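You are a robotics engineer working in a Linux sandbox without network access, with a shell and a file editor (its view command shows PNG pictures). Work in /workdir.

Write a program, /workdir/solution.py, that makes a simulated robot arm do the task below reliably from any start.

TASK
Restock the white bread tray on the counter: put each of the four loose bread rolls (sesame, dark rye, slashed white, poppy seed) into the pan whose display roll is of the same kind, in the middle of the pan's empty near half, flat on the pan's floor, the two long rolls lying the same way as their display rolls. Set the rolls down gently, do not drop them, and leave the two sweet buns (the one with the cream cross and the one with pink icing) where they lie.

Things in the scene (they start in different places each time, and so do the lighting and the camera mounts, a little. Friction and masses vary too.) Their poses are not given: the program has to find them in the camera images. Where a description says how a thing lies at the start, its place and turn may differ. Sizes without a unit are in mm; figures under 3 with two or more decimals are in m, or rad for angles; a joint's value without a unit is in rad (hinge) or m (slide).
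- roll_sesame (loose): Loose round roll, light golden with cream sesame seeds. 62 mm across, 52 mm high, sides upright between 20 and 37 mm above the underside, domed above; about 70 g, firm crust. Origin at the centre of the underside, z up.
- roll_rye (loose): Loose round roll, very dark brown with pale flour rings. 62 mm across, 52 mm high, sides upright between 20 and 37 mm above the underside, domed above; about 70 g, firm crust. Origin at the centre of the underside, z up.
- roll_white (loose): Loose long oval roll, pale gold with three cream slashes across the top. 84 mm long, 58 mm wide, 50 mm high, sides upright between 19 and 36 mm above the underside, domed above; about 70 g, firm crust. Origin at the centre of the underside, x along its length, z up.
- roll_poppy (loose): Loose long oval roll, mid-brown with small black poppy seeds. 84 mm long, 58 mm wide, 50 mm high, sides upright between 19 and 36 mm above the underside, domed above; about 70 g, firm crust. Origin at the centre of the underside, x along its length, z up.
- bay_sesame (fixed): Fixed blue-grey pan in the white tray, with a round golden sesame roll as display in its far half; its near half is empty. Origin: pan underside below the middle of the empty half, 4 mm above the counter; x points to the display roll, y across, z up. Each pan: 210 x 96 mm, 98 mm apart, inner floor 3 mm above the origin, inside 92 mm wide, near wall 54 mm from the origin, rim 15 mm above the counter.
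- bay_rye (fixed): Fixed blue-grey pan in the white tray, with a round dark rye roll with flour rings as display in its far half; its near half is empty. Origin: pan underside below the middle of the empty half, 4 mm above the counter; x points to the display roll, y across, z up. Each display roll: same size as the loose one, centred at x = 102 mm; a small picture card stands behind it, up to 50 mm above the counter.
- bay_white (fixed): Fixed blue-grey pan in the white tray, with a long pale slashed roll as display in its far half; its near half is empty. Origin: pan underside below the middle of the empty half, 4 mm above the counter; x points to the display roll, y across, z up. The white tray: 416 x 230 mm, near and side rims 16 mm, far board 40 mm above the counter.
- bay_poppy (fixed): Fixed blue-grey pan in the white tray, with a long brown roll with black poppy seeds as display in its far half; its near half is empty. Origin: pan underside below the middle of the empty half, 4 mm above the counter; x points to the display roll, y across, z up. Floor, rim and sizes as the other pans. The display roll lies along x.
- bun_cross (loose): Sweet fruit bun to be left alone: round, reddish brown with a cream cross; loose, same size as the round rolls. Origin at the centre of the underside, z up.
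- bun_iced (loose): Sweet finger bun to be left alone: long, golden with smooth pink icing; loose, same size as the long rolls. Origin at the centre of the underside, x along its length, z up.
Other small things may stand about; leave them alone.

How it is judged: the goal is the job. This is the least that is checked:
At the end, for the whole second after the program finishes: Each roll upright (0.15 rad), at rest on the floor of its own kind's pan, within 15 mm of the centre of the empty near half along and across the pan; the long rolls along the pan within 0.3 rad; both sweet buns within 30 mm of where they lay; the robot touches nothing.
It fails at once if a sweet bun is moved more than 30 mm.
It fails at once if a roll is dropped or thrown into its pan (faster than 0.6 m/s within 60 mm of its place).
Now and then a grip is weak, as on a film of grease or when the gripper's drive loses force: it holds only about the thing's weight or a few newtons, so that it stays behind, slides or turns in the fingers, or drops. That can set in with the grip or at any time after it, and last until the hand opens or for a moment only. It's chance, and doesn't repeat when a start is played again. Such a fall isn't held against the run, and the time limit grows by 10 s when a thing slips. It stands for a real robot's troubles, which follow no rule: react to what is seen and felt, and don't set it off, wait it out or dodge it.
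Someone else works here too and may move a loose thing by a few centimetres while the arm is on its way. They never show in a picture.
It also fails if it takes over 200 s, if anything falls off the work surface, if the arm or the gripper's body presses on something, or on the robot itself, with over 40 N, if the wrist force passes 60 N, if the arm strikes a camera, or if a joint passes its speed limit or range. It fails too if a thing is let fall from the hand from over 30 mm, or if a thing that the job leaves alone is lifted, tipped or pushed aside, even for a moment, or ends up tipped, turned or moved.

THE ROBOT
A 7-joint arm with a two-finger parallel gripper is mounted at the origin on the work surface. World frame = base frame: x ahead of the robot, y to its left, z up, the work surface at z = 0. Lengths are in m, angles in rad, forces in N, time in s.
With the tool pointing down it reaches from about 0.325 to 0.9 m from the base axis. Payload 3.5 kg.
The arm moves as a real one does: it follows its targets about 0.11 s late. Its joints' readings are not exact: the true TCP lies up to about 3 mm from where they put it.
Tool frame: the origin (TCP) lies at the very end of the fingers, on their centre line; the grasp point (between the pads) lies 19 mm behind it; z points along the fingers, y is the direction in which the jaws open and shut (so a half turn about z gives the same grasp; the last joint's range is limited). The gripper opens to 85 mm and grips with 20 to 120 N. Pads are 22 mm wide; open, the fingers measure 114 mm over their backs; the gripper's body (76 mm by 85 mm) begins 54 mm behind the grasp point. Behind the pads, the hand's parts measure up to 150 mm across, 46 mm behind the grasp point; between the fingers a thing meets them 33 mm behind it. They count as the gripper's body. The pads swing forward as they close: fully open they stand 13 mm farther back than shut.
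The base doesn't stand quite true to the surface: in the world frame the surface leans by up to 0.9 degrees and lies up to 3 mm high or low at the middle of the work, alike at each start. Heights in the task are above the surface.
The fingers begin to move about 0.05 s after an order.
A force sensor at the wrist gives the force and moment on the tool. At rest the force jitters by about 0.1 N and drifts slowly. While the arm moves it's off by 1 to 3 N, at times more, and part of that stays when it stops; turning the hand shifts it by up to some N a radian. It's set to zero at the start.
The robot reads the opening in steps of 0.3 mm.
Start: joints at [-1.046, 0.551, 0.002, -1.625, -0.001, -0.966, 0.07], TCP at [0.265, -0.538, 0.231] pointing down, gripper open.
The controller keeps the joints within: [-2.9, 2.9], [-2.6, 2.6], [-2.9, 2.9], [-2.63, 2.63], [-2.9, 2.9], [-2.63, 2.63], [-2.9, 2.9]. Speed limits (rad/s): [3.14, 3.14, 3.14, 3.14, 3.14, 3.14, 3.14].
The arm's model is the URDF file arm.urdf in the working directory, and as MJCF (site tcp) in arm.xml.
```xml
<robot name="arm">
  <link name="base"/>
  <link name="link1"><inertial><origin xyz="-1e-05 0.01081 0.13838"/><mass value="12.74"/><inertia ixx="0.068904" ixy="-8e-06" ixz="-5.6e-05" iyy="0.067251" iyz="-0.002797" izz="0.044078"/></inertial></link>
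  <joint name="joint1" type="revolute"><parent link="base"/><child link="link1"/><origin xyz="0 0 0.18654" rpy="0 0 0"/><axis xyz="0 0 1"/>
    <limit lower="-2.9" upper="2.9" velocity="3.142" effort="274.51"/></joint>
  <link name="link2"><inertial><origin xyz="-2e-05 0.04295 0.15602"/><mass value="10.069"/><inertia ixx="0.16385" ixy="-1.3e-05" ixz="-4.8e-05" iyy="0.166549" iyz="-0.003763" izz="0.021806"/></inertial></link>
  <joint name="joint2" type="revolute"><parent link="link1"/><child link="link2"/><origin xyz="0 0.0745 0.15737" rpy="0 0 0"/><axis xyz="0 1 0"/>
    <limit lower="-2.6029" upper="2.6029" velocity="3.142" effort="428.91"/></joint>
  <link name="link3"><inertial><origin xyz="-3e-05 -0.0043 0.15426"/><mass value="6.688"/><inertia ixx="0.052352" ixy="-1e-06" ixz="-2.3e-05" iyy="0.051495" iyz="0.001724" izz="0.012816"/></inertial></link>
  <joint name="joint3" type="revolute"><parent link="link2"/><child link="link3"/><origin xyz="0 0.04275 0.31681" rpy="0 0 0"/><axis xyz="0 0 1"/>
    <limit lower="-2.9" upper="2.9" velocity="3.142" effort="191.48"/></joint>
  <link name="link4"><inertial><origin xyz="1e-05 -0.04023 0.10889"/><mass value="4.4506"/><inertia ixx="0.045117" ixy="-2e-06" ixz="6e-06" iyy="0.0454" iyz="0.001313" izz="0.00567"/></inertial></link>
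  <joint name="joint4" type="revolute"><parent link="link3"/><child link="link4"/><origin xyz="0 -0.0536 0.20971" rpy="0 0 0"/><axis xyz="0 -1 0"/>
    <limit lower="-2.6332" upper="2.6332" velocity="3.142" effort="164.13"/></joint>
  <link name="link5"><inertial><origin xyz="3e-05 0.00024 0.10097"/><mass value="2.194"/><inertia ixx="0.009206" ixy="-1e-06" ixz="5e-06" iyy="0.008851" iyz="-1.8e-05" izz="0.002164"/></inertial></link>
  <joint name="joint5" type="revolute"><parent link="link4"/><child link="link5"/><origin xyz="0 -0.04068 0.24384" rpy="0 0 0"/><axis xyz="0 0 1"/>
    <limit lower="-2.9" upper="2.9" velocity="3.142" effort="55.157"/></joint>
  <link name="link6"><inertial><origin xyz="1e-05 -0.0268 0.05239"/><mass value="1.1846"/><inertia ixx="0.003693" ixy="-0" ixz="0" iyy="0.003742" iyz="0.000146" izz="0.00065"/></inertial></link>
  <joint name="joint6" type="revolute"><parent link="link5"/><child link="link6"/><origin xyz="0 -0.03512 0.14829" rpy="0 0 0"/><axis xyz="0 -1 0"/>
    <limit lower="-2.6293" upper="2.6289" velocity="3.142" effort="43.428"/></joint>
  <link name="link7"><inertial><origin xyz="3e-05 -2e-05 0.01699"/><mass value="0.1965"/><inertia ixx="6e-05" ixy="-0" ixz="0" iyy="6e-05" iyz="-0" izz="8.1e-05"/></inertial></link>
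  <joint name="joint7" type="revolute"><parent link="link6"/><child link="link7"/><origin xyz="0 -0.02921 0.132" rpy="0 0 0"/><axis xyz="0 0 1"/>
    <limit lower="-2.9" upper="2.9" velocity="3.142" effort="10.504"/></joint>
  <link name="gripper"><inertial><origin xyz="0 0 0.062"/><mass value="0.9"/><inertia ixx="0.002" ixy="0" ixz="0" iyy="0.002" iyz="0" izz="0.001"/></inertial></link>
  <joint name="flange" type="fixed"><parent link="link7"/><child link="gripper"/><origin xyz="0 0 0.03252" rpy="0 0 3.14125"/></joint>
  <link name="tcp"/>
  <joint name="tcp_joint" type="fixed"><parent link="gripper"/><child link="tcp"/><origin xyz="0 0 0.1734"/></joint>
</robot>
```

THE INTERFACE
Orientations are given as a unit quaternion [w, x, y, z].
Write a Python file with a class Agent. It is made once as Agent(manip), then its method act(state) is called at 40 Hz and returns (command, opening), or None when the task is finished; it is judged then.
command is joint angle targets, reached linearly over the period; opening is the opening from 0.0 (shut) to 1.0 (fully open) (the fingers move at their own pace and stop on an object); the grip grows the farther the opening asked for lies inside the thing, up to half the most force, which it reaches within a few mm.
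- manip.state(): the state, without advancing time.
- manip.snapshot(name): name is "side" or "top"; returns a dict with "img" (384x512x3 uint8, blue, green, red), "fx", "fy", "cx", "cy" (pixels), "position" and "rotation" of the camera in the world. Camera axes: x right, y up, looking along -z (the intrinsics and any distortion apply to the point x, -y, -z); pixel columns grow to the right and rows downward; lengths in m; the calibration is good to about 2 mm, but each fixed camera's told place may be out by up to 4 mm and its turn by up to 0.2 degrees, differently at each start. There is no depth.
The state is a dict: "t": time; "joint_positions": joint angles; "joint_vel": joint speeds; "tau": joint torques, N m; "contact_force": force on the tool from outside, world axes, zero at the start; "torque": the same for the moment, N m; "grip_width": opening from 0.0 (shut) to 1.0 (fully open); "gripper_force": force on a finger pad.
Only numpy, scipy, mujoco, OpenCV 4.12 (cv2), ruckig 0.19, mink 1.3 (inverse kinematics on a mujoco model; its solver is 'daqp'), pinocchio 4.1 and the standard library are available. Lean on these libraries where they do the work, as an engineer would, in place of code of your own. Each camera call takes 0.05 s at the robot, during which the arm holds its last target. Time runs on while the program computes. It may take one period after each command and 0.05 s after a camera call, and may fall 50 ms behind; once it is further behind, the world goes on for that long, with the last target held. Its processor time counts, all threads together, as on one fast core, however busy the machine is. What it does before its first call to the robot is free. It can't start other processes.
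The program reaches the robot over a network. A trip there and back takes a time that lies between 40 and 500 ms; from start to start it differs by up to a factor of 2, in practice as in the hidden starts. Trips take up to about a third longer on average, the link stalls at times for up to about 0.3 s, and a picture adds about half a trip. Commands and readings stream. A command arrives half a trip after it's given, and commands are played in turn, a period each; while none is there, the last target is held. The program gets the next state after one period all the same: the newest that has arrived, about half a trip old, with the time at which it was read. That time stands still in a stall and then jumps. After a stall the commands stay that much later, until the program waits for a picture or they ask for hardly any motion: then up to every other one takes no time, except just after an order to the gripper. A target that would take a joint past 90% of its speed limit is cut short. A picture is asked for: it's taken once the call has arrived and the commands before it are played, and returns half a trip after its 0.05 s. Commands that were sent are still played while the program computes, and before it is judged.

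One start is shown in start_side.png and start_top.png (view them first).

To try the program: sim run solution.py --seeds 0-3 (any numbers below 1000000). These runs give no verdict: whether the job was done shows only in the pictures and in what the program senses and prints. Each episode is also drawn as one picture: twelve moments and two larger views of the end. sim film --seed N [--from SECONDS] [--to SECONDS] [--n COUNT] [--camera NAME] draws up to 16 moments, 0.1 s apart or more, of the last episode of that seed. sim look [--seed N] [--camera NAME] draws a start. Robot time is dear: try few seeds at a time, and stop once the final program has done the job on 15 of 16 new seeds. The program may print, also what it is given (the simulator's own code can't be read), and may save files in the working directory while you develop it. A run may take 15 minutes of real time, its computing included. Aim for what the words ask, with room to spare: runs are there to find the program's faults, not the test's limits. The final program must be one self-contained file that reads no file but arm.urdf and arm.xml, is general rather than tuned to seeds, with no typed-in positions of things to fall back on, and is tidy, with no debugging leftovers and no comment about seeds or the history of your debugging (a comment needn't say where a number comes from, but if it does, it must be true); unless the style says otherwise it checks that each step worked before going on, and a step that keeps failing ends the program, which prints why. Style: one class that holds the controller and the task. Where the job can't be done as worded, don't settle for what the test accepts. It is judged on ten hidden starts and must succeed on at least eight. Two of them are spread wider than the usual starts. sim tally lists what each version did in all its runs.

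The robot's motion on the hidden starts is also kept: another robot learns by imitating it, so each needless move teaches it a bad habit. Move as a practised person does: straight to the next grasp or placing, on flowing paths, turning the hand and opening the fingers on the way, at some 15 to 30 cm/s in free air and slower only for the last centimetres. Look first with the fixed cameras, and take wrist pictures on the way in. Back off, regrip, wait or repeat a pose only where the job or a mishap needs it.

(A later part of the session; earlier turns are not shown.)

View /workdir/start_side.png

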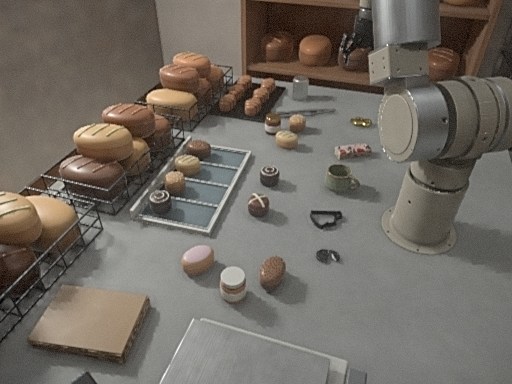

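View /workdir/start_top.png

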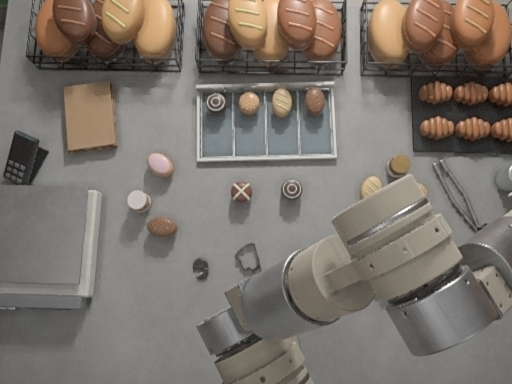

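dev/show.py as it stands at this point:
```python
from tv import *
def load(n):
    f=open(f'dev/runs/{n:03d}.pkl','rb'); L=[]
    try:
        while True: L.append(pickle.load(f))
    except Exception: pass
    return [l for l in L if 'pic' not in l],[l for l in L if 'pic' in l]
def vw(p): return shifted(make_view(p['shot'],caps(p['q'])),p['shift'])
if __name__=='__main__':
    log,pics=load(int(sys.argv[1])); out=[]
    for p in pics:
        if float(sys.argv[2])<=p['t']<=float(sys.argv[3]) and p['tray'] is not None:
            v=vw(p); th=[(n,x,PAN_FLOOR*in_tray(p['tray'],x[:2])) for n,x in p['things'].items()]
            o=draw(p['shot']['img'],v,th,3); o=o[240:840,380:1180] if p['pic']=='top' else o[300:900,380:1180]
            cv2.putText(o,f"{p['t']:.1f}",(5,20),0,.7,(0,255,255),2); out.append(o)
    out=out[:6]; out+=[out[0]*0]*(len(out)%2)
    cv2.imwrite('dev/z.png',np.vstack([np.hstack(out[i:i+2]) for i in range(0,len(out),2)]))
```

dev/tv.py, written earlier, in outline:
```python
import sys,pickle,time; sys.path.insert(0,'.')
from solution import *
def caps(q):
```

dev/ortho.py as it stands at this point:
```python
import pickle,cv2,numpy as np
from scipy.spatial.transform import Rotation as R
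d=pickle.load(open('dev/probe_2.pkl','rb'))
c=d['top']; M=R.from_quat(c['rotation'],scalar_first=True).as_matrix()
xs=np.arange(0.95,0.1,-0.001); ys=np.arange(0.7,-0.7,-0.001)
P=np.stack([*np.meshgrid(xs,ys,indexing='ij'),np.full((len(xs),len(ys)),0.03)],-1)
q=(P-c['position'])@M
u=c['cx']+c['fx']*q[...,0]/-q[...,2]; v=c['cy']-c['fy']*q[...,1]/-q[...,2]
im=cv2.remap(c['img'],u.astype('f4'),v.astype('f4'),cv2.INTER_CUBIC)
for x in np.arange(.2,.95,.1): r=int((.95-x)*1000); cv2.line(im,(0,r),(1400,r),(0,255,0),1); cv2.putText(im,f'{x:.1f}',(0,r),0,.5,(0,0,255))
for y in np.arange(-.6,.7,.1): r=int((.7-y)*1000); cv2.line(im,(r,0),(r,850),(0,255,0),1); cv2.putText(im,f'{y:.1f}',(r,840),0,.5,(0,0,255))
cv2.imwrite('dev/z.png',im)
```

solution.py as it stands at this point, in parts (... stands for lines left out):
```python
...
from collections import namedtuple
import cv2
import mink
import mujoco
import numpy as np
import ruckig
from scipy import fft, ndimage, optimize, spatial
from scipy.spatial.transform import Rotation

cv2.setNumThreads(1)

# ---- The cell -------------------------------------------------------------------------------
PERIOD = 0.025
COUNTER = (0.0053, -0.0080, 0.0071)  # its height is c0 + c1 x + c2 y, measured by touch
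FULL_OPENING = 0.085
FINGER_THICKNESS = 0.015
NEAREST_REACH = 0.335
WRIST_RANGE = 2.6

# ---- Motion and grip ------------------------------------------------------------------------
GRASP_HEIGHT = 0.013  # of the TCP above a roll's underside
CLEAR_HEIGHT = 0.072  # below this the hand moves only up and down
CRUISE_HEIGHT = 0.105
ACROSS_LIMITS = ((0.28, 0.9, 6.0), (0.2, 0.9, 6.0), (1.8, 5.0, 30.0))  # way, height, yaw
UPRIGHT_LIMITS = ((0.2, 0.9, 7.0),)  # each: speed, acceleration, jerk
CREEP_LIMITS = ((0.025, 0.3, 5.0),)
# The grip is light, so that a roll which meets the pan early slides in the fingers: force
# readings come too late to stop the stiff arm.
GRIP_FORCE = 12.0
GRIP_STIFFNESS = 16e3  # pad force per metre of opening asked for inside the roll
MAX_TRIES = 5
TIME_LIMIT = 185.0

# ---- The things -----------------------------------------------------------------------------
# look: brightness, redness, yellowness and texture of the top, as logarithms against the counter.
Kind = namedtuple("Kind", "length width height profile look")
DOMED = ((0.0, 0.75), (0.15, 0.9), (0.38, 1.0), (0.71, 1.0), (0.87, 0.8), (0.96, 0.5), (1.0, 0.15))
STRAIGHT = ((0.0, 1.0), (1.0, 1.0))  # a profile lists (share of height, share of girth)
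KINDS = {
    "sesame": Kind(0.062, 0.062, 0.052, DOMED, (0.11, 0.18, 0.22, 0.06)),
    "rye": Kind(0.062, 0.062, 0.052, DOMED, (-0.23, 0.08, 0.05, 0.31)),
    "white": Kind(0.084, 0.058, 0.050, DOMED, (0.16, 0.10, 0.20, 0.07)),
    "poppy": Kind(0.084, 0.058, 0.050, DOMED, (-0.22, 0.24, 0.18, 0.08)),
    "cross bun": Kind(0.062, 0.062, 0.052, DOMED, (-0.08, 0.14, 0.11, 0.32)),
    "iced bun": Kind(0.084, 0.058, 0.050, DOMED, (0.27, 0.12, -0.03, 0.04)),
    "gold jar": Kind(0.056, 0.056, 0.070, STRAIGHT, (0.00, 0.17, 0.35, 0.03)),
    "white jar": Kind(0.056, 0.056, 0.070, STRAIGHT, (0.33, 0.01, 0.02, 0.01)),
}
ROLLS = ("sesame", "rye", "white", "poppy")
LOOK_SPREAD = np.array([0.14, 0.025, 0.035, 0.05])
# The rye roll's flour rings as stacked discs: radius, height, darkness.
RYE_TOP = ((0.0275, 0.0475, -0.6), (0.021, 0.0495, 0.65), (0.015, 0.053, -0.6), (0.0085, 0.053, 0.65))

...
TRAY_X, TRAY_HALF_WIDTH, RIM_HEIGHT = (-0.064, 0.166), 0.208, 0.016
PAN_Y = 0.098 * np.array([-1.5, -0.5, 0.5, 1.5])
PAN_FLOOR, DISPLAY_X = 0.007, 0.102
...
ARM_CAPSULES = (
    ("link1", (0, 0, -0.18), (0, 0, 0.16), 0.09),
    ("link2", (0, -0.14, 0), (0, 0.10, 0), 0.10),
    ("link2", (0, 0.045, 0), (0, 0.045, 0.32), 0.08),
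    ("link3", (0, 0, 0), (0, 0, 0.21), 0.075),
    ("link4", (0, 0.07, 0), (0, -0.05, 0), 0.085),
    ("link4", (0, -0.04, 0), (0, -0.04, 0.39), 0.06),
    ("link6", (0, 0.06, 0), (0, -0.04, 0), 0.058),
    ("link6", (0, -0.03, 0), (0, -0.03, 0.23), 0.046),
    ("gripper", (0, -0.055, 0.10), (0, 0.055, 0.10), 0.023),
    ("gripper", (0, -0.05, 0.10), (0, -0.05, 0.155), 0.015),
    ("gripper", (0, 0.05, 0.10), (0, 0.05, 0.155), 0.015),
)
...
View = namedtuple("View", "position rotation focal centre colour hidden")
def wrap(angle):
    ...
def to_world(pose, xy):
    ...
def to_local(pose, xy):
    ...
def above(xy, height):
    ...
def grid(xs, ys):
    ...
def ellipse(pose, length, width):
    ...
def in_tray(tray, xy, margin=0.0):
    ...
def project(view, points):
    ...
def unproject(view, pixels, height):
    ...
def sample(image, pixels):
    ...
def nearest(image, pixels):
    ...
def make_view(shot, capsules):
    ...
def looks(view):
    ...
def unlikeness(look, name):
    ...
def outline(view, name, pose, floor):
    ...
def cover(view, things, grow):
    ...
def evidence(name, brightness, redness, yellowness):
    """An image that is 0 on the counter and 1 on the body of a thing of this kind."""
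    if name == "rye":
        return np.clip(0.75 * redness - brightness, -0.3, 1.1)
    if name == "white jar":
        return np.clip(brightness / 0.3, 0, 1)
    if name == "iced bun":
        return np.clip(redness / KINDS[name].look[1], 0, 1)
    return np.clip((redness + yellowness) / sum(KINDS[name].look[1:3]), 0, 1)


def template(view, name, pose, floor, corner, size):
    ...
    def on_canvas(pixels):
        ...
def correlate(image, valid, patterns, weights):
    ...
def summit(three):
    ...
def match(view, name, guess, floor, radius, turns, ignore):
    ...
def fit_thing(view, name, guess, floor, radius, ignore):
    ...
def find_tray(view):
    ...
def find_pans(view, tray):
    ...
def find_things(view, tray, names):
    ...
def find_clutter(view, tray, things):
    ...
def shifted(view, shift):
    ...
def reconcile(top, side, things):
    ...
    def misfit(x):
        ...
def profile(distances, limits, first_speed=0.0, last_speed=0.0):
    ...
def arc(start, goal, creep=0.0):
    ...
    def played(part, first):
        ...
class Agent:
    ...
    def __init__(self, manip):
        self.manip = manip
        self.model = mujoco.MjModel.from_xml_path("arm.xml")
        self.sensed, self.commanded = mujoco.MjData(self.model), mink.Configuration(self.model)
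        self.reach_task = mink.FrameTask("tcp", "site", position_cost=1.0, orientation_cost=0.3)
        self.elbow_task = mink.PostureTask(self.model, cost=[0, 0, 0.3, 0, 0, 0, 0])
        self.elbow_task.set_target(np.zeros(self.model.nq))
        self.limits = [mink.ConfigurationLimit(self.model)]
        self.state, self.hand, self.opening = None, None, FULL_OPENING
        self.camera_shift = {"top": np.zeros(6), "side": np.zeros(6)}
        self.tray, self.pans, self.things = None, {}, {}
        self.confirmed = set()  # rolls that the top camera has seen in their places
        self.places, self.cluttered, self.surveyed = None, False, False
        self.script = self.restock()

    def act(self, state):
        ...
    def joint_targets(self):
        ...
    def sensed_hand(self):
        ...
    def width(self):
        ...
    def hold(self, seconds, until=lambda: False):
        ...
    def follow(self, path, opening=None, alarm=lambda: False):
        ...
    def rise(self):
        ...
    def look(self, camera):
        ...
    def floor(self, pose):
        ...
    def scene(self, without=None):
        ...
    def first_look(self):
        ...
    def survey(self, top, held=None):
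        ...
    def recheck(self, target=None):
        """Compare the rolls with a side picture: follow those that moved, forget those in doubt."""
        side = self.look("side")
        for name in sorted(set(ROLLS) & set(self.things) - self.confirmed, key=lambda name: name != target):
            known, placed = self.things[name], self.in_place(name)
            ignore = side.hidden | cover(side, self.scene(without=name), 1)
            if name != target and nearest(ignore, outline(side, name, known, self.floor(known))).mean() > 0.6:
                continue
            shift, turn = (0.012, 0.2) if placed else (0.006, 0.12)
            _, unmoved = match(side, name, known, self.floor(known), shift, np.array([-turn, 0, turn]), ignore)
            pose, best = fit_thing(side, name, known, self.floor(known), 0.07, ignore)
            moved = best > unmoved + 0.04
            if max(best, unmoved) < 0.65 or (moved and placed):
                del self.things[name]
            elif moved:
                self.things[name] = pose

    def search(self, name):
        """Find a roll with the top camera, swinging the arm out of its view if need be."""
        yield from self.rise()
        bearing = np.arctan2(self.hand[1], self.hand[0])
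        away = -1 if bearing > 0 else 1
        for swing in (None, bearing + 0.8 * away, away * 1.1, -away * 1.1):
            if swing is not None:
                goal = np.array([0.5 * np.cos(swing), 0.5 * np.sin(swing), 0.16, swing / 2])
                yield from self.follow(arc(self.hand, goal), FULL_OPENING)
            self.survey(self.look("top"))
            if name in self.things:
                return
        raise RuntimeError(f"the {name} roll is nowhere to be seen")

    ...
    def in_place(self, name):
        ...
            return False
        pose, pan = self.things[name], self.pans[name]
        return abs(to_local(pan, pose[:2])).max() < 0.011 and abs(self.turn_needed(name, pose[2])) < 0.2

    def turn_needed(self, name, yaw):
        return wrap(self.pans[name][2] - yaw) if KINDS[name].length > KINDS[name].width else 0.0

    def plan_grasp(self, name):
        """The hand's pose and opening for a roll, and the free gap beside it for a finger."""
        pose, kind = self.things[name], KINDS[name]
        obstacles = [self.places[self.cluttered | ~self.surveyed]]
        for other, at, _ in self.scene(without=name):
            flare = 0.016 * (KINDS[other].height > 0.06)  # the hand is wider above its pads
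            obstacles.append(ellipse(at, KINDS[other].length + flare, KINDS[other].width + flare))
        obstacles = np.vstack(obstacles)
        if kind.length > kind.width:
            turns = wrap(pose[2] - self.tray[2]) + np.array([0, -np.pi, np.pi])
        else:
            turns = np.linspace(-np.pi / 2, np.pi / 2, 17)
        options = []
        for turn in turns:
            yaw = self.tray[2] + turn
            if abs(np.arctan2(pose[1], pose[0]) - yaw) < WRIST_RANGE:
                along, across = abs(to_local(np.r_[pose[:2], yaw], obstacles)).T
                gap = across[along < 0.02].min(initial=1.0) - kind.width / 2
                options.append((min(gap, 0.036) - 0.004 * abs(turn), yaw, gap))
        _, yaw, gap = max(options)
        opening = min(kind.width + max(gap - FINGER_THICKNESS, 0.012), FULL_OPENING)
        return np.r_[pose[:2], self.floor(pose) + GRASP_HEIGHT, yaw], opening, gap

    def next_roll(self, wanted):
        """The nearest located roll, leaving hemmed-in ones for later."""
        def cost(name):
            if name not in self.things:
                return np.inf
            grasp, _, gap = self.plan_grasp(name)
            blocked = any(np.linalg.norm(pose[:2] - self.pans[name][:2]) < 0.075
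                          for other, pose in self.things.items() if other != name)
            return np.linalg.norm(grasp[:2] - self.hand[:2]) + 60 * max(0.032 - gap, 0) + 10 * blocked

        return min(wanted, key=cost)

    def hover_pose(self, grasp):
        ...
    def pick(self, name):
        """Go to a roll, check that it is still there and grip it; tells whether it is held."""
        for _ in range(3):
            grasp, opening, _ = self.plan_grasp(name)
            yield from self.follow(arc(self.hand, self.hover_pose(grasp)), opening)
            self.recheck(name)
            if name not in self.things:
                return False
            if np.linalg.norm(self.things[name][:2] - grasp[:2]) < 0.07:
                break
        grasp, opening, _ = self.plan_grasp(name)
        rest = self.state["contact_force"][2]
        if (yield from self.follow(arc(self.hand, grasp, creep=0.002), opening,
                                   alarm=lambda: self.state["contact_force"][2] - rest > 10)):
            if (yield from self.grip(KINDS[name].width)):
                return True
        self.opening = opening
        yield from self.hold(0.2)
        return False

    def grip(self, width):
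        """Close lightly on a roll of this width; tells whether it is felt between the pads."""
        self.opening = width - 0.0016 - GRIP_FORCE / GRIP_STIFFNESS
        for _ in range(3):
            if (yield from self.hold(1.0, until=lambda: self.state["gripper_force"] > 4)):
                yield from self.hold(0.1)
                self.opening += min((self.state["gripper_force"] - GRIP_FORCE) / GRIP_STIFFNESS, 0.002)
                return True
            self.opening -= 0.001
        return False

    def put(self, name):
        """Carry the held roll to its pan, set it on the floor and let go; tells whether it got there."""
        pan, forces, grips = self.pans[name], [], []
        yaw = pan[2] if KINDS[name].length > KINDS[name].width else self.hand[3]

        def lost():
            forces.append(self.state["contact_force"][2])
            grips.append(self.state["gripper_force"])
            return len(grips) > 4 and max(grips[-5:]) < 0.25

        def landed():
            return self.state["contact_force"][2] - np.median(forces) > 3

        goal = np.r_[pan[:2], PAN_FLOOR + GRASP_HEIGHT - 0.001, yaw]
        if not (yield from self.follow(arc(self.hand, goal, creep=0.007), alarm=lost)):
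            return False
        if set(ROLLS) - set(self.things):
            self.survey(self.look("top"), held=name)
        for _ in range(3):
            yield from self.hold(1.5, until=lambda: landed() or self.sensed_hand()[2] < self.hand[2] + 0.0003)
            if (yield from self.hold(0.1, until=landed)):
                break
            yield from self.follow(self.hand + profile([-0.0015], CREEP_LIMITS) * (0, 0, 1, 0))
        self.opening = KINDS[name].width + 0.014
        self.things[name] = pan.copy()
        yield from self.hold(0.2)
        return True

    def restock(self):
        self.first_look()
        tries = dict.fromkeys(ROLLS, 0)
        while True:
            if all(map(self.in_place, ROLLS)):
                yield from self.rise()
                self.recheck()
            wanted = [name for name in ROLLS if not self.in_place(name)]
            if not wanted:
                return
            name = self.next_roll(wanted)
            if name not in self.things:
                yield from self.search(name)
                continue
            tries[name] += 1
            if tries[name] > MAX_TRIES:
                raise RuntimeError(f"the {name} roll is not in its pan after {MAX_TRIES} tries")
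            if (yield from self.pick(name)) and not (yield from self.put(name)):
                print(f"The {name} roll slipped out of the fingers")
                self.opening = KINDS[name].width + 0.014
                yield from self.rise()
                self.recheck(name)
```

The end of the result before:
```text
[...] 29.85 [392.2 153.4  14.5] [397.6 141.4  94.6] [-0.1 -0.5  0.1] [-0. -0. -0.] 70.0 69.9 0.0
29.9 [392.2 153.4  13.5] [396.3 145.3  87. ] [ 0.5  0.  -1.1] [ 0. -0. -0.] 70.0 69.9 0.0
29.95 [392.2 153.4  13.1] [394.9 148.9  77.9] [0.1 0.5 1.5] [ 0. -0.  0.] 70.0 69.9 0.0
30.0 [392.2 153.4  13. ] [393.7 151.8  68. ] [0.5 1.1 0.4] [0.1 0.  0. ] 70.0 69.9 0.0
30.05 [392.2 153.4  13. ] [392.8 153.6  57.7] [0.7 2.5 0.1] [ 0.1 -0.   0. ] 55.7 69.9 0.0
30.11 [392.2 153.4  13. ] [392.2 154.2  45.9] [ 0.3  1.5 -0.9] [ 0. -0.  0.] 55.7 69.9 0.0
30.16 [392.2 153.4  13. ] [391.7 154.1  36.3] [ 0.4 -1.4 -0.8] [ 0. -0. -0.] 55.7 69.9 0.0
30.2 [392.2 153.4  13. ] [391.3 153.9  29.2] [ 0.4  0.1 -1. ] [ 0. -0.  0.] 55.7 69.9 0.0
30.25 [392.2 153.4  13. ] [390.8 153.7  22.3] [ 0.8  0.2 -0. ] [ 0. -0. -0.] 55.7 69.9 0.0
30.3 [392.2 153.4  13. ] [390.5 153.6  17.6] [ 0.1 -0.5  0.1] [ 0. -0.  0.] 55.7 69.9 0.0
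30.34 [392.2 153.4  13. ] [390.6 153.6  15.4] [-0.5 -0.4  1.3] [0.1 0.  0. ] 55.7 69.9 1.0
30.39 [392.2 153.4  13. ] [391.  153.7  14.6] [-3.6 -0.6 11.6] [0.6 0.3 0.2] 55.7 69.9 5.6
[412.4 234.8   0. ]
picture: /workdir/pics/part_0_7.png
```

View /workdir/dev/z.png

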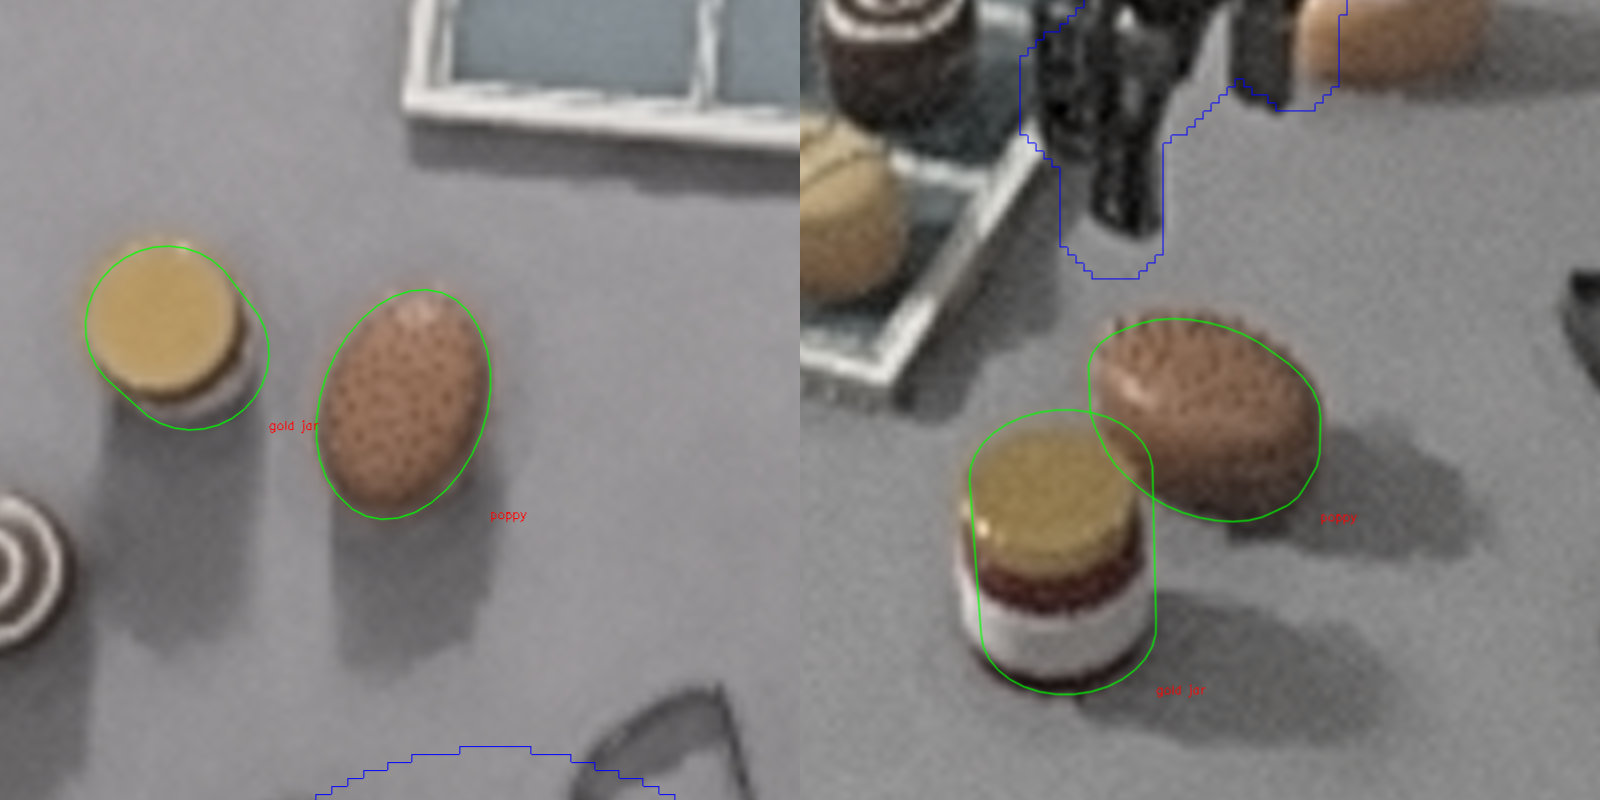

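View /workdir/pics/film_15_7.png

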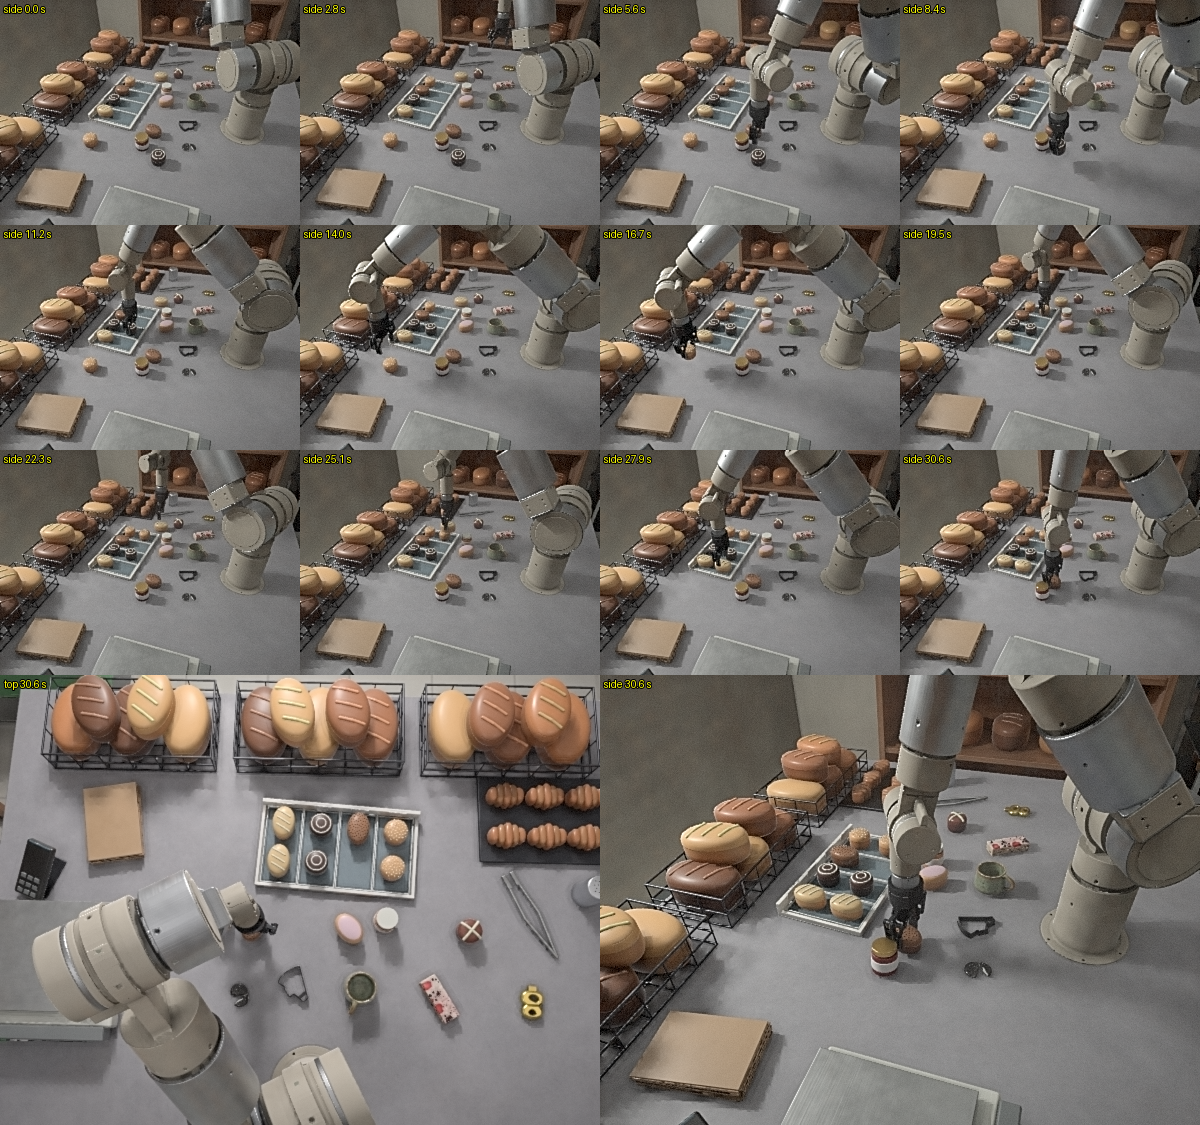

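```bash
cd /workdir; cat > dev/tune.py <<'E'
from show import *
import solution as S
np.set_printoptions(precision=2,suppress=True,linewidth=200)
D=[]
for n in (2,3,4,5,6,7,8):
    log,pics=load(n); D.append((make_view(pics[0]['shot'],caps(pics[0]['q'])),make_view(pics[1]['shot'],caps(pics[1]['q']))))
d=pickle.load(open('dev/probe_2.pkl','rb')); D.append((make_view(d['top'],caps(Q0)),make_view(d['side'],caps(Q0))))
SC=[]
for v,s in D:
    tray,_=find_tray(v); pans=find_pans(v,tray); f=find_things(v,tray,KINDS)
    th=[(n,p,0) for n,p in f.items()]+[(n,np.r_[to_world(p,(DISPLAY_X,0)),p[2]],PAN_FLOOR) for n,p in pans.items()]
    SC.append((v,s,th,[s.hidden|cover(s,th[:i]+th[i+1:],1) for i in range(len(th))]))
def ev():
    R=[]
    for r,(v,s,th,M) in enumerate(SC):
        for (n,p,fl),m in zip(th,M):
            if n in ROLLS:
                if not fl: p=match(v,n,p,0,.006,np.arange(-1,2)*.1,v.hidden)[0]
                q,sc=match(s,n,p,fl,.02,np.arange(-4,5)*.1,m); R.append([r,ROLLS.index(n),fl>0,*((q-p)*[1e3,1e3,57.3]),sc])
    return np.array(R)
def rep(R):
    C=R.copy()
    for r in set(R[:,0]): C[R[:,0]==r,3:5]-=np.median(R[(R[:,0]==r)&(R[:,2]==0),3:5],0)
    o=f"mean {R[:,3:5].mean(0)} "
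    for pan in(0,1):
        k=R[:,2]==pan; lg=k&(R[:,1]>1); o+=f"| sd {C[k,3:5].std(0)} yaw {np.sqrt((R[lg,5]**2).mean()):.1f} sc {R[k,6].mean():.3f} ky {np.array([C[k&(R[:,1]==j),4].mean() for j in range(4)]).round(1)}"
    return o
if __name__=='__main__':
    for name in('gold jar','white jar'):
      for h in(.058,.062,.066,.07):
        KINDS[name]=KINDS[name]._replace(height=h); r=[]
        for v,s,th,M in SC:
            for (n,p,fl),m in zip(th,M):
                if n==name:
                    p=fit_thing(v,n,p,0,.015,v.hidden)[0]; q,sc=fit_thing(s,n,p,0,.025,m); r.append([*(q-p)[:2]*1e3,sc])
        print(name,h,np.median(r,0))
    print(rep(ev()))
    e0=S.evidence
    for g in(0,.5,1):
      for lo,hi in((0,1),(0,.7),(0,1.4),(.2,.8),(-.3,1)):
        def e(name,L,a,b):
            if name=='rye': return e0(name,L,a,b)
            k=KINDS[name].look; return np.clip(((a+b)*np.exp(g*(L-k[0]))/(k[1]+k[2])-lo)/(hi-lo),0,1)
        S.evidence=e; print(g,lo,hi,rep(ev()))
E
python dev/tune.py
```

```text
gold jar 0.058 [4.01 1.38 0.73]
gold jar 0.062 [ 0.5  13.26  0.73]
gold jar 0.066 [ 1.9  10.16  0.74]
gold jar 0.07 [ 0.73 15.34  0.7 ]
white jar 0.058 [ 2.63 -6.76  0.92]
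white jar 0.062 [ 1.68 -0.83  0.92]
white jar 0.066 [0.71 4.27 0.91]
white jar 0.07 [-0.12  9.16  0.91]
mean [1.89 3.01] | sd [0.94 2.04] yaw 5.6 sc 0.910 ky [ 1.  -0.6  2.6 -2.1]| sd [2.52 3.49] yaw 8.9 sc 0.861 ky [ 1.9  1.5  4.3 -2.5]
0 0 1 mean [1.89 3.01] | sd [0.94 2.04] yaw 5.6 sc 0.910 ky [ 1.  -0.6  2.6 -2.1]| sd [2.52 3.49] yaw 8.9 sc 0.861 ky [ 1.9  1.5  4.3 -2.5]
0 0 0.7 mean [2.24 2.1 ] | sd [1.02 1.97] yaw 5.0 sc 0.902 ky [ 0.8 -0.5  2.6 -2. ]| sd [3.15 4.11] yaw 12.0 sc 0.821 ky [-0.4  1.7  1.3 -2.7]
0 0 1.4 mean [1.72 3.41] | sd [0.9  2.15] yaw 5.6 sc 0.892 ky [ 1.  -0.6  2.9 -2.1]| sd [2.54 3.67] yaw 8.4 sc 0.851 ky [ 3.7  1.5  5.  -2.4]
0 0.2 0.8 mean [1.98 2.74] | sd [0.95 1.9 ] yaw 5.3 sc 0.915 ky [ 0.9 -0.5  2.3 -2.1]| sd [2.57 3.48] yaw 9.1 sc 0.854 ky [ 1.3  1.6  3.5 -2.4]
0 -0.3 1 mean [1.91 2.95] | sd [0.94 2.04] yaw 5.5 sc 0.910 ky [ 1.  -0.6  2.6 -2.1]| sd [2.59 3.53] yaw 9.6 sc 0.856 ky [ 1.7  1.5  4.3 -2.6]
0.5 0 1 mean [2.81 0.86] | sd [1.21 2.46] yaw 6.2 sc 0.914 ky [ 0.   0.5  2.3 -3.2]| sd [2.84 3.56] yaw 7.6 sc 0.895 ky [ 0.2  2.8  1.1 -4.1]
0.5 0 0.7 mean [3.   0.66] | sd [1.19 2.31] yaw 5.3 sc 0.919 ky [-0.   0.4  2.  -3.1]| sd [2.93 3.54] yaw 7.8 sc 0.875 ky [-1.   2.7  0.4 -3.9]
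0.5 0 1.4 mean [2.7  0.99] | sd [1.17 2.33] yaw 5.9 sc 0.906 ky [-0.   0.5  2.3 -3. ]| sd [2.84 3.55] yaw 6.3 sc 0.887 ky [ 0.6  2.8  1.4 -3.9]
0.5 0.2 0.8 mean [2.83 0.87] | sd [1.27 2.47] yaw 7.3 sc 0.924 ky [ 0.   0.5  2.  -3.2]| sd [2.82 3.61] yaw 7.8 sc 0.901 ky [ 0.3  2.8  1.  -4. ]
0.5 -0.3 1 mean [2.81 0.87] | sd [1.21 2.46] yaw 6.2 sc 0.914 ky [ 0.   0.5  2.3 -3.2]| sd [2.9 3.6] yaw 7.3 sc 0.892 ky [ 0.2  2.8  1.3 -4.1]
1 0 1 mean [ 3.61 -1.19] | sd [1.4  2.92] yaw 6.0 sc 0.903 ky [-0.5  2.1  1.5 -3.6]| sd [3.37 4.31] yaw 8.1 sc 0.899 ky [-1.7  4.5 -0.4 -4.8]
1 0 0.7 mean [ 3.72 -1.19] | sd [1.41 2.95] yaw 6.2 sc 0.924 ky [-0.5  2.2  1.8 -3.6]| sd [3.52 4.31] yaw 8.7 sc 0.911 ky [-1.8  4.6 -0.4 -4.8]
1 0 1.4 mean [ 3.38 -1.02] | sd [1.28 2.56] yaw 2.6 sc 0.888 ky [-0.5  2.2  1.4 -3.2]| sd [3.41 4.33] yaw 6.9 sc 0.876 ky [-1.6  4.6  0.1 -4.3]
1 0.2 0.8 mean [ 3.63 -1.24] | sd [1.47 3.07] yaw 7.3 sc 0.913 ky [-0.6  2.2  1.4 -3.8]| sd [3.43 4.45] yaw 8.4 sc 0.912 ky [-1.3  4.6 -0.4 -5.1]
1 -0.3 1 mean [ 3.5  -1.07] | sd [1.4  2.95] yaw 2.4 sc 0.901 ky [-0.5  2.2  1.5 -3.7]| sd [3.38 4.28] yaw 7.9 sc 0.894 ky [-1.2  4.5 -0.3 -4.6]
```

```bash
cd /workdir; cat > dev/tune2.py <<'E'
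from tune import *
for n in('gold jar','white jar'): KINDS[n]=KINDS[n]._replace(height=.064)
for k,(v,s,th,M) in enumerate(SC):
    th[:]=[(n,fit_thing(v,n,p,0,.015,v.hidden)[0] if 'jar' in n else p,fl) for n,p,fl in th]; M[:]=[s.hidden|cover(s,th[:i]+th[i+1:],1) for i in range(len(th))]
e0=S.evidence
def setp(x):
    prof=((0,x[0]),(.15,x[1]),(.38,1),(.71,1),(.87,x[2]),(.96,x[3]),(1,x[4]))
    for n in ROLLS: KINDS[n]=KINDS[n]._replace(profile=prof)
    def e(name,L,a,b):
        if name=='rye': return e0(name,L,a,b)
        k=KINDS[name].look; return np.clip((a+b)*np.exp(x[5]*(L-k[0]))/(k[1]+k[2])/x[6],0,1)
    S.evidence=e
def cost(x):
    setp(x); R=ev(); C=R.copy()
    for r in set(R[:,0]): C[R[:,0]==r,3:5]-=np.median(R[(R[:,0]==r)&(R[:,2]==0),3:5],0)
    w=np.where(R[:,2]>0,.4,1); lg=R[:,1]>1
    return np.average(abs(C[:,3:5]).sum(1),weights=w)+.4*np.average(abs(R[lg,5]),weights=w[lg])-40*np.average(R[:,6],weights=w),R
x=np.array([.75,.9,.8,.5,.15,.4,1.]); st=np.array([.1,.05,.07,.12,.14,.2,.15]); best,R=cost(x)
for it in range(3):
    for i in range(7):
        for sg in(1,-1):
            y=x.copy(); y[i]+=sg*st[i]
            if y[:5].max()>1: continue
            c,r=cost(y)
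            if c<best: best,x,R=c,y,r;break
    print(x,round(best,2),rep(R))
print(R[(R[:,1]>1)&(R[:,2]==0)])
E
python dev/tune2.py
```

```text
[0.75 0.9  0.87 0.5  0.15 0.4  0.85] -31.61 mean [2.45 1.89] | sd [1.13 2.16] yaw 6.9 sc 0.925 ky [ 0.5 -0.2  2.4 -2.6]| sd [2.73 3.1 ] yaw 8.0 sc 0.890 ky [ 0.7  2.1  1.2 -2.9]
[0.75 0.9  0.87 0.5  0.15 0.6  0.85] -31.74 mean [2.72 1.14] | sd [1.19 2.33] yaw 6.0 sc 0.924 ky [ 0.2  0.2  2.3 -2.8]| sd [2.86 3.25] yaw 7.1 sc 0.902 ky [-0.1  2.6  0.5 -3.4]
[0.75 0.9  0.87 0.62 0.15 0.6  0.85] -31.75 mean [2.71 1.15] | sd [1.18 2.35] yaw 6.0 sc 0.924 ky [ 0.2  0.2  2.3 -2.8]| sd [2.86 3.25] yaw 7.1 sc 0.902 ky [-0.1  2.6  0.5 -3.4]
[[ 0.    2.    0.    0.6   9.87 -5.34  0.96]
 [ 0.    3.    0.    1.52  4.77 -0.46  0.95]
 [ 1.    2.    0.    1.65 -4.    1.23  0.95]
 [ 1.    3.    0.    2.03 -6.57 -4.3   0.92]
 [ 2.    3.    0.    3.23  1.09 -3.38  0.95]
 [ 3.    3.    0.    3.66 -0.03 -0.32  0.94]
 [ 4.    3.    0.    4.35  4.45  1.36  0.92]
 [ 5.    3.    0.    4.21 -7.58 19.25  0.9 ]
 [ 6.    2.    0.   -2.32 -2.83  0.15  0.96]
 [ 6.    3.    0.   -0.31 -6.47  0.56  0.93]
 [ 7.    2.    0.   -0.94  3.26  0.24  0.97]
 [ 7.    3.    0.   -0.59 -0.53 -0.82  0.94]]
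```

```bash
cd /workdir; python - <<'E'
s=open('solution.py').read()
s=s.replace("(0.87, 0.8), (0.96, 0.5)","(0.87, 0.87), (0.96, 0.6)").replace("0.056, 0.056, 0.070","0.056, 0.056, 0.064")
s=s.replace('''    return np.clip((redness + yellowness) / sum(KINDS[name].look[1:3]), 0, 1)
''','''    look = KINDS[name].look
    warmth = (redness + yellowness) * np.exp((brightness - look[0]) / 2)
    return np.clip(warmth / (0.85 * (look[1] + look[2])), 0, 1)
''')
s=s.replace("FINGER_THICKNESS = 0.015\n","FINGER_THICKNESS = 0.015\nKNUCKLE_REACH = 0.034  # outwards from a pad's face, some 50 mm above the TCP\n")
s=s.replace("GRASP_HEIGHT = 0.013  # of the TCP above a roll's underside\n","GRASP_HEIGHT = 0.013  # of the TCP above a roll's underside\nHIGH_GRASP_HEIGHT = 0.023  # keeps the knuckles above a jar\n")
a=s.index("    def plan_grasp"); b=s.index("    def next_roll")
s=s[:a]+'''    def plan_grasp(self, name):
        """The hand's pose and opening for a roll, and the narrower gap left for a finger."""
        pose, kind = self.things[name], KINDS[name]
        low, tall = [], [self.places[self.cluttered | ~self.surveyed]]
        for other, at, _ in self.scene(without=name):
            (low if KINDS[other].profile is DOMED else tall).append(ellipse(at, *KINDS[other][:2]))
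        every, tall = np.vstack(low + tall), np.vstack(tall)

        def gaps(points, yaw, lane):
            along, across = to_local(np.r_[pose[:2], yaw], points).T
            across = across[abs(along) < lane]
            return np.array([across[across > 0].min(initial=1), -across[across < 0].max(initial=-1)]) - kind.width / 2

        if kind.length > kind.width:
            turns = wrap(pose[2] - self.tray[2]) + np.array([0, -np.pi, np.pi])
        else:
            turns = np.linspace(-np.pi / 2, np.pi / 2, 17)
        yaws = [yaw for yaw in self.tray[2] + turns if abs(np.arctan2(pose[1], pose[0]) - yaw) < WRIST_RANGE]
        yaw = max(yaws, key=lambda yaw: min(*gaps(every, yaw, 0.02), *gaps(tall, yaw, 0.026) - 0.018, 0.036)
                  - 0.004 * abs(yaw - self.tray[2]))

        # Each finger comes down the middle of its gap; the roomier side gets the rest of the opening.
        finger_gaps, knuckle_gaps = gaps(every, yaw, 0.02), gaps(tall, yaw, 0.026)
        spare = FULL_OPENING - kind.width
        margins = np.maximum((finger_gaps - FINGER_THICKNESS) / 2, 0.006)
        margins = np.minimum(margins, np.maximum(spare - margins[::-1], spare / 2))
        height = HIGH_GRASP_HEIGHT if (knuckle_gaps < margins + KNUCKLE_REACH + 0.005).any() else GRASP_HEIGHT
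        centre = to_world(np.r_[pose[:2], yaw], (0, (margins[0] - margins[1]) / 2))
        return np.r_[centre, self.floor(pose) + height, yaw], kind.width + margins.sum(), finger_gaps.min()

'''+s[b:]
s=s.replace("60 * max(0.032 - gap, 0)","30 * max(0.032 - gap, 0)")
a=s.index("            moved = best >"); b=s.index("    def search")
s=s[:a]+'''            turned = abs(wrap(pose[2] - known[2])) > 0.15
            moved = best > unmoved + 0.04 and (turned or np.linalg.norm(pose[:2] - known[:2]) > shift)
            if max(best, unmoved) < 0.65 or (moved and placed):
                del self.things[name]
            elif moved:
                self.things[name] = pose
                if turned:
                    self.unsure.add(name)

'''+s[b:]
s=s.replace("        self.confirmed = set()  #","        self.unsure = set()  # rolls whose direction only the side camera has measured\n        self.confirmed = set()  #")
a=s.index("        for _ in range(3):\n            grasp, opening"); b=s.index("        rest = self.state")
s=s[:a]+'''        grasp, opening, _ = self.plan_grasp(name)
        yield from self.follow(arc(self.hand, self.hover_pose(grasp)), opening)
        self.recheck(name)
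        if name not in self.things:
            return False
        grasp, opening, _ = self.plan_grasp(name)
'''+s[b:]
s=s.replace('''        goal = np.r_[pan[:2], PAN_FLOOR + GRASP_HEIGHT - 0.001, yaw]
        if not (yield from self.follow(arc(self.hand, goal, creep=0.007), alarm=lost)):
''','''        goal = np.r_[pan[:2], self.hand[2] - self.floor(self.things[name]) + PAN_FLOOR - 0.0005, yaw]
        if not (yield from self.follow(arc(self.hand, goal, creep=0.007), alarm=lost)):
''')
s=s.replace('''            grips.append(self.state["gripper_force"])
''','''            grips.append(self.state["gripper_force"])
            if grips[-1] > 0.25:
                self.things[name] = self.sensed_hand()[[0, 1, 3]]
''')
s=s.replace('''                self.recheck()
''','''                self.recheck()
                while self.unsure:
                    self.things.pop(self.unsure.pop(), None)
''')
open('solution.py','w').write(s)
E
cat > dev/replay.py <<'E'
from show import *
import copy
np.set_printoptions(precision=1,suppress=True,linewidth=200)
for n in map(int,sys.argv[1:]):
    log,pics=load(n); pics=[p for p in pics if p['pic']!='audit']
    a=Agent(None)
    class M:
        def snapshot(s,c): s.p=s.q.pop(0); return s.p['shot']
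        def state(s): return {'joint_positions':s.p['q']}
    a.manip=M(); a.manip.q=pics[:2]; a.first_look(); print(n,a.camera_shift['top']*1e3)
    for k in ROLLS:
        if k in a.things: g,o,gap=a.plan_grasp(k); print('   plan',k,(g[:2]-a.things[k][:2])*1e3,g[2:]*[1e3,57.3],round(o*1e3),round(gap*1e3))
    for p in pics[2:]:
        if p['t']>40: break
        for k,x in p['things'].items():
            if k in ROLLS and np.linalg.norm(x[:2]-p['pans'][k][:2])<1e-6: a.things[k]=a.pans[k].copy()
        a.manip.q=[p]
        if p['pic']=='top': a.survey(a.look('top')); continue
        before=copy.deepcopy(a.things); t=time.time(); a.recheck(); t=time.time()-t
        for k in before:
            if k not in a.things: print('  ',round(p['t'],1),'LOST',k,round(t,2))
            elif (a.things[k]!=before[k]).any(): print('  ',round(p['t'],1),'moved',k,(a.things[k]-before[k])*[1e3,1e3,57.3],round(t,2))
E
python dev/replay.py 2 3 4 5 6 7 8; python dev/all.py | head -9 | cut -c1-160; python dev/show.py 4 5 13
```

View /workdir/dev/z.png

```text
2 [-0.1  0.9  0.2  0.6 -0.1  1.8]
   plan sesame [0. 0.] [13.  -5.6] 85 83
   plan rye [0. 0.] [13.  -5.6] 85 83
   plan white [0. 0.] [13.  33.3] 85 111
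   plan poppy [0. 0.] [13.  68.2] 85 173
   11.5 moved sesame [15.8 -7.9  0. ] 0.09
3 [ 0.5 -1.2 -0.4 -1.3 -0.5  0.4]
   plan sesame [0. 0.] [13.   6.1] 85 62
   plan rye [0. 0.] [13.   6.1] 85 43
   plan white [0. 0.] [ 13.  -53.8] 85 221
   plan poppy [0. 0.] [13.  -5.4] 85 120
4 [ 0.1  0.9  1.   0.6 -0.5  1.5]
   plan sesame [0. 0.] [13.  -1.6] 85 74
   plan rye [0. 0.] [13.  -1.6] 85 40
   plan poppy [0. 0.] [13.  53.8] 85 175
   11.8 moved white [-4.3  8.2  6.3] 0.14
5 [ 0.3  0.8  0.7  0.5 -0.6  1.9]
   plan sesame [0. 0.] [13.  -3.7] 85 136
   plan rye [0. 0.] [13.  -3.7] 85 318
   plan poppy [-2.  -6.4] [ 23.  -17.7] 85 29
6 [ 0.6  1.   0.3  0.8 -0.8  1.1]
   plan sesame [0. 0.] [13.  -5.9] 85 132
   plan rye [0. 0.] [13.  -5.9] 85 81
   plan poppy [0. 0.] [13.  71.6] 85 173
7 [-0.3  0.7  1.   0.6 -0.2  1.3]
   plan sesame [0. 0.] [13.  -2.9] 85 96
   plan rye [0. 0.] [13.  -2.9] 85 50
   plan poppy [0. 0.] [13.  63.8] 85 163
8 [-0.3  0.   0.8  0.2 -0.  -0.2]
   plan sesame [0. 0.] [13.   3.8] 85 77
   plan white [0. 0.] [13.  67.3] 85 228
   plan poppy [0. 0.] [13.  85.2] 85 123
   4.0 moved sesame [ 8.1 14.3  0. ] 0.08
sesame 66 [ 0.117  0.176  0.217  0.057  0.798  0.969  0.439  0.148 43.091] [0.043 0.014 0.017 0.01 ] max misfit 1.94 min score 0.95
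rye 71 [-0.217  0.08   0.047  0.293  0.91   0.839  0.43   0.116 44.606] [0.051 0.014 0.014 0.025] max misfit 2.5 min score 0.75
white 65 [ 0.17   0.095  0.203  0.064  0.762  0.956  0.426  0.142 47.569] [0.039 0.012 0.016 0.01 ] max misfit 1.37 min score 0.91
poppy 65 [-0.211  0.246  0.184  0.089  1.307  0.973  0.442  0.121 43.077] [0.068 0.022 0.026 0.028] max misfit 2.98 min score 0.9
cross bun 71 [-0.068  0.134  0.108  0.317  1.088  0.947  0.403  0.12  42.465] [0.059 0.02  0.016 0.026] max misfit 1.99 min score 0.66
iced bun 75 [ 0.275  0.119 -0.032  0.04   0.697  0.869  0.422  0.063 45.693] [0.04  0.012 0.013 0.015] max misfit 1.33 min score 0.78
gold jar 72 [-0.006  0.174  0.356  0.025  1.255  0.961  0.422  0.05  46.125] [0.11  0.017 0.028 0.015] max misfit 3.12 min score 0.78
white jar 79 [ 0.32   0.011  0.017  0.009  0.834  0.955  0.414  0.091 46.937] [0.049 0.016 0.018 0.011] max misfit 2.07 min score 0.85
[ 0.475 -0.11  -0.189  0.865  0.227] [0.632 0.156 0.163 0.936 0.487] [0.082 0.087 0.088 0.088 0.089 0.089 0.089 0.09  0.09  0.091] [ 0.226 -0.51   0.274] [0.631
```

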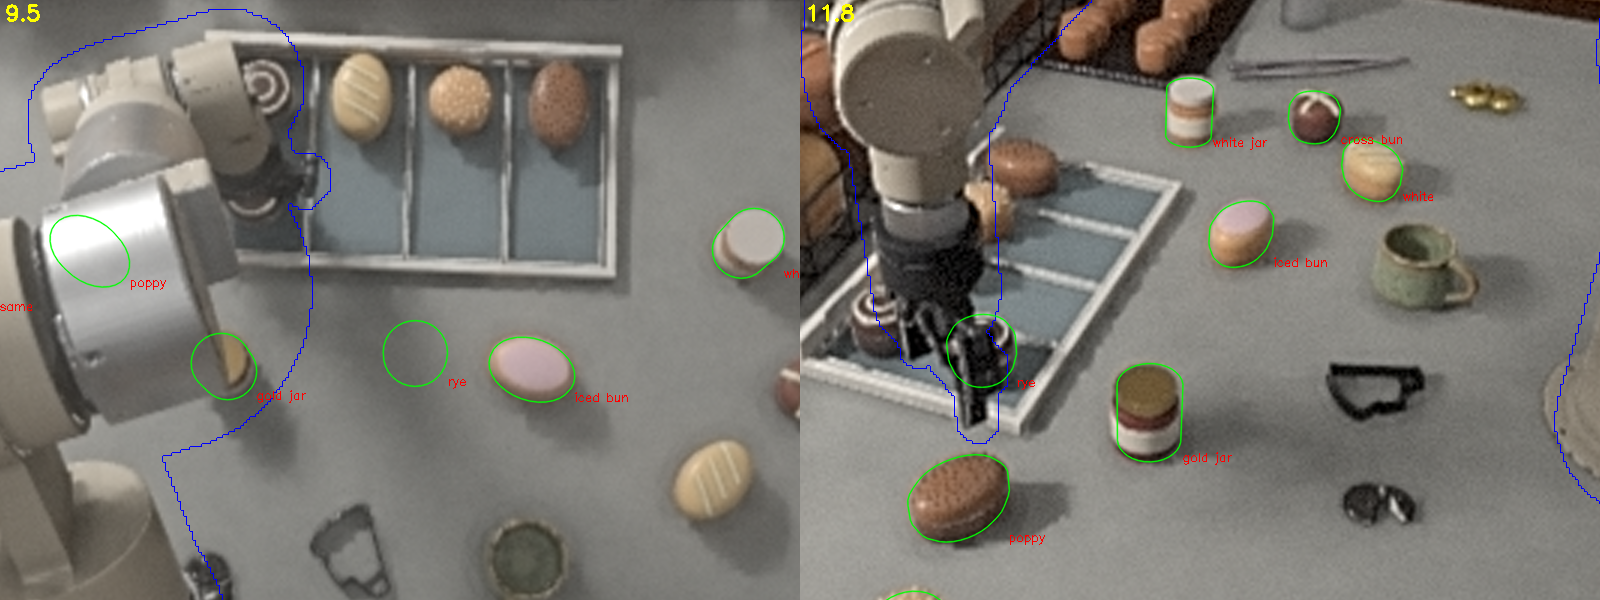

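```bash
cd /workdir; cat > dev/res.py <<'E'
from show import *
np.set_printoptions(precision=1,suppress=True,linewidth=200)
A=[]
for n in map(int,sys.argv[1:]):
    log,pics=load(n); pics=[p for p in pics if p['pic']!='audit']
    raw=lambda p: make_view(p['shot'],caps(p['q']))
    v,s=raw(pics[0]),raw(pics[1]); tray,_=find_tray(v); pans=find_pans(v,tray); f=find_things(v,tray,KINDS)
    for p in pics[2:]:
        if p['pic']=='top': f.update({k:x for k,x in find_things(raw(p),tray,[k for k in KINDS if k not in f]).items() if not in_tray(tray,x[:2])})
    th=[(k,p,0) for k,p in f.items()]+[(k,np.r_[to_world(p,(DISPLAY_X,0)),p[2]],PAN_FLOOR) for k,p in pans.items()]
    for i,(k,p,fl) in enumerate(th):
        if k in('gold jar','iced bun'): continue
        q,sc=match(s,k,p,fl,.025,np.arange(-2,3)*.1,s.hidden|cover(s,th[:i]+th[i+1:],1))
        if sc>.75: A.append([n,list(KINDS).index(k),fl>0,*p[:2],*(q-p)[:2]*1e3,sc])
A=np.array(A); runs=sorted(set(A[:,0]))
X=np.c_[A[:,[0]]==runs,A[:,2],(A[:,3]-.45)*10,A[:,4]*10,(A[:,4]*10)**2,A[:,[1]]==[1,2,3,4,7]].astype(float)
for c in(5,6):
    w=np.linalg.lstsq(X,A[:,c],rcond=None)[0]; print('runs',w[:len(runs)],'pan,x,y,y2',w[len(runs):len(runs)+4].round(2).tolist(),'rye,white,poppy,cross,wjar',w[-5:],'sd',(X@w-A[:,c]).std())
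print(A[A[:,0]==4][:,1:]*[1,1,1e3,1e3,1,1,100])
E
python dev/res.py 2 3 4 5 6 7 8
```

```text
runs [ 0.3  1.3  2.7  3.9  2.9  0.9 -0.8] pan,x,y,y2 [2.95, -0.19, -0.12, 0.02] rye,white,poppy,cross,wjar [-2.2 -0.4  1.2 -0.4 -0.9] sd 1.47455963820722
runs [ 6.5 -4.3  2.7  2.4  7.4  2.5 -2.9] pan,x,y,y2 [-0.13, 0.12, -0.16, 0.03] rye,white,poppy,cross,wjar [ 0.9  1.3 -2.9 -2.3 -2.4] sd 1.5862094876362665
[[   0.     0.   509.3  441.9    1.7    3.7   96.1]
 [   1.     0.   441.1  -14.3    0.8    4.1   82.6]
 [   3.     0.   537.5  307.9    2.9    1.    95.3]
 [   7.     0.   552.4 -338.7    1.     2.4   87.7]
 [   2.     0.   320.2 -298.2    0.4    7.7   95.6]
 [   4.     0.   409.4 -393.1    0.1    1.8   95.2]
 [   0.     1.   691.1  -54.1    8.6    1.6   87.8]
 [   1.     1.   696.5  141.8    3.     2.1   82.6]
 [   2.     1.   693.8   43.9    7.8    1.1   79. ]
 [   3.     1.   688.4 -152.1    8.    -1.5   96.2]]
```

```bash
cd /workdir; cat > dev/trayb.py <<'E'
from tv import *
d=pickle.load(open('dev/probe_2.pkl','rb'))['top']; d['position']=np.array([.2,.02,1.5]); R={n:[] for n in ROLLS}
for s in range(1,61):
    d['img']=cv2.imread(f'dev/looks/top_{s}.png'); v=make_view(d,caps(Q0)); tray,sc=find_tray(v)
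    for n,p in find_pans(v,tray).items():
        g=np.r_[to_world(p,(DISPLAY_X,0)),p[2]]; q,sc=match(v,n,g,PAN_FLOOR,.012,np.arange(-2,3)*.1,v.hidden); R[n].append([*to_local(g,q[:2])*1e3,(q[2]-g[2])*57.3,sc])
for n,r in R.items(): print(n,np.median(r,0).round(2),np.std(r,0).round(2))
E
python dev/trayb.py; grep -n "near = " solution.py
```

```text
sesame [ 4.28 -0.67  0.    0.94] [1.89 0.93 0.   0.01]
rye [ 0.36 -0.36  0.    0.79] [1.35 0.99 0.   0.04]
white [ 4.08 -0.76 -3.19  0.92] [1.95 1.14 2.36 0.02]
poppy [ 4.23 -0.9  -0.37  0.96] [1.61 0.93 1.93 0.01]
217:    near = cv2.dilate(canvas[zoom // 2::zoom, zoom // 2::zoom], np.ones((3, 3)), iterations=margin)
293:    side, near = TRAY_HALF_WIDTH - 0.004, TRAY_X[0] + 0.004
```

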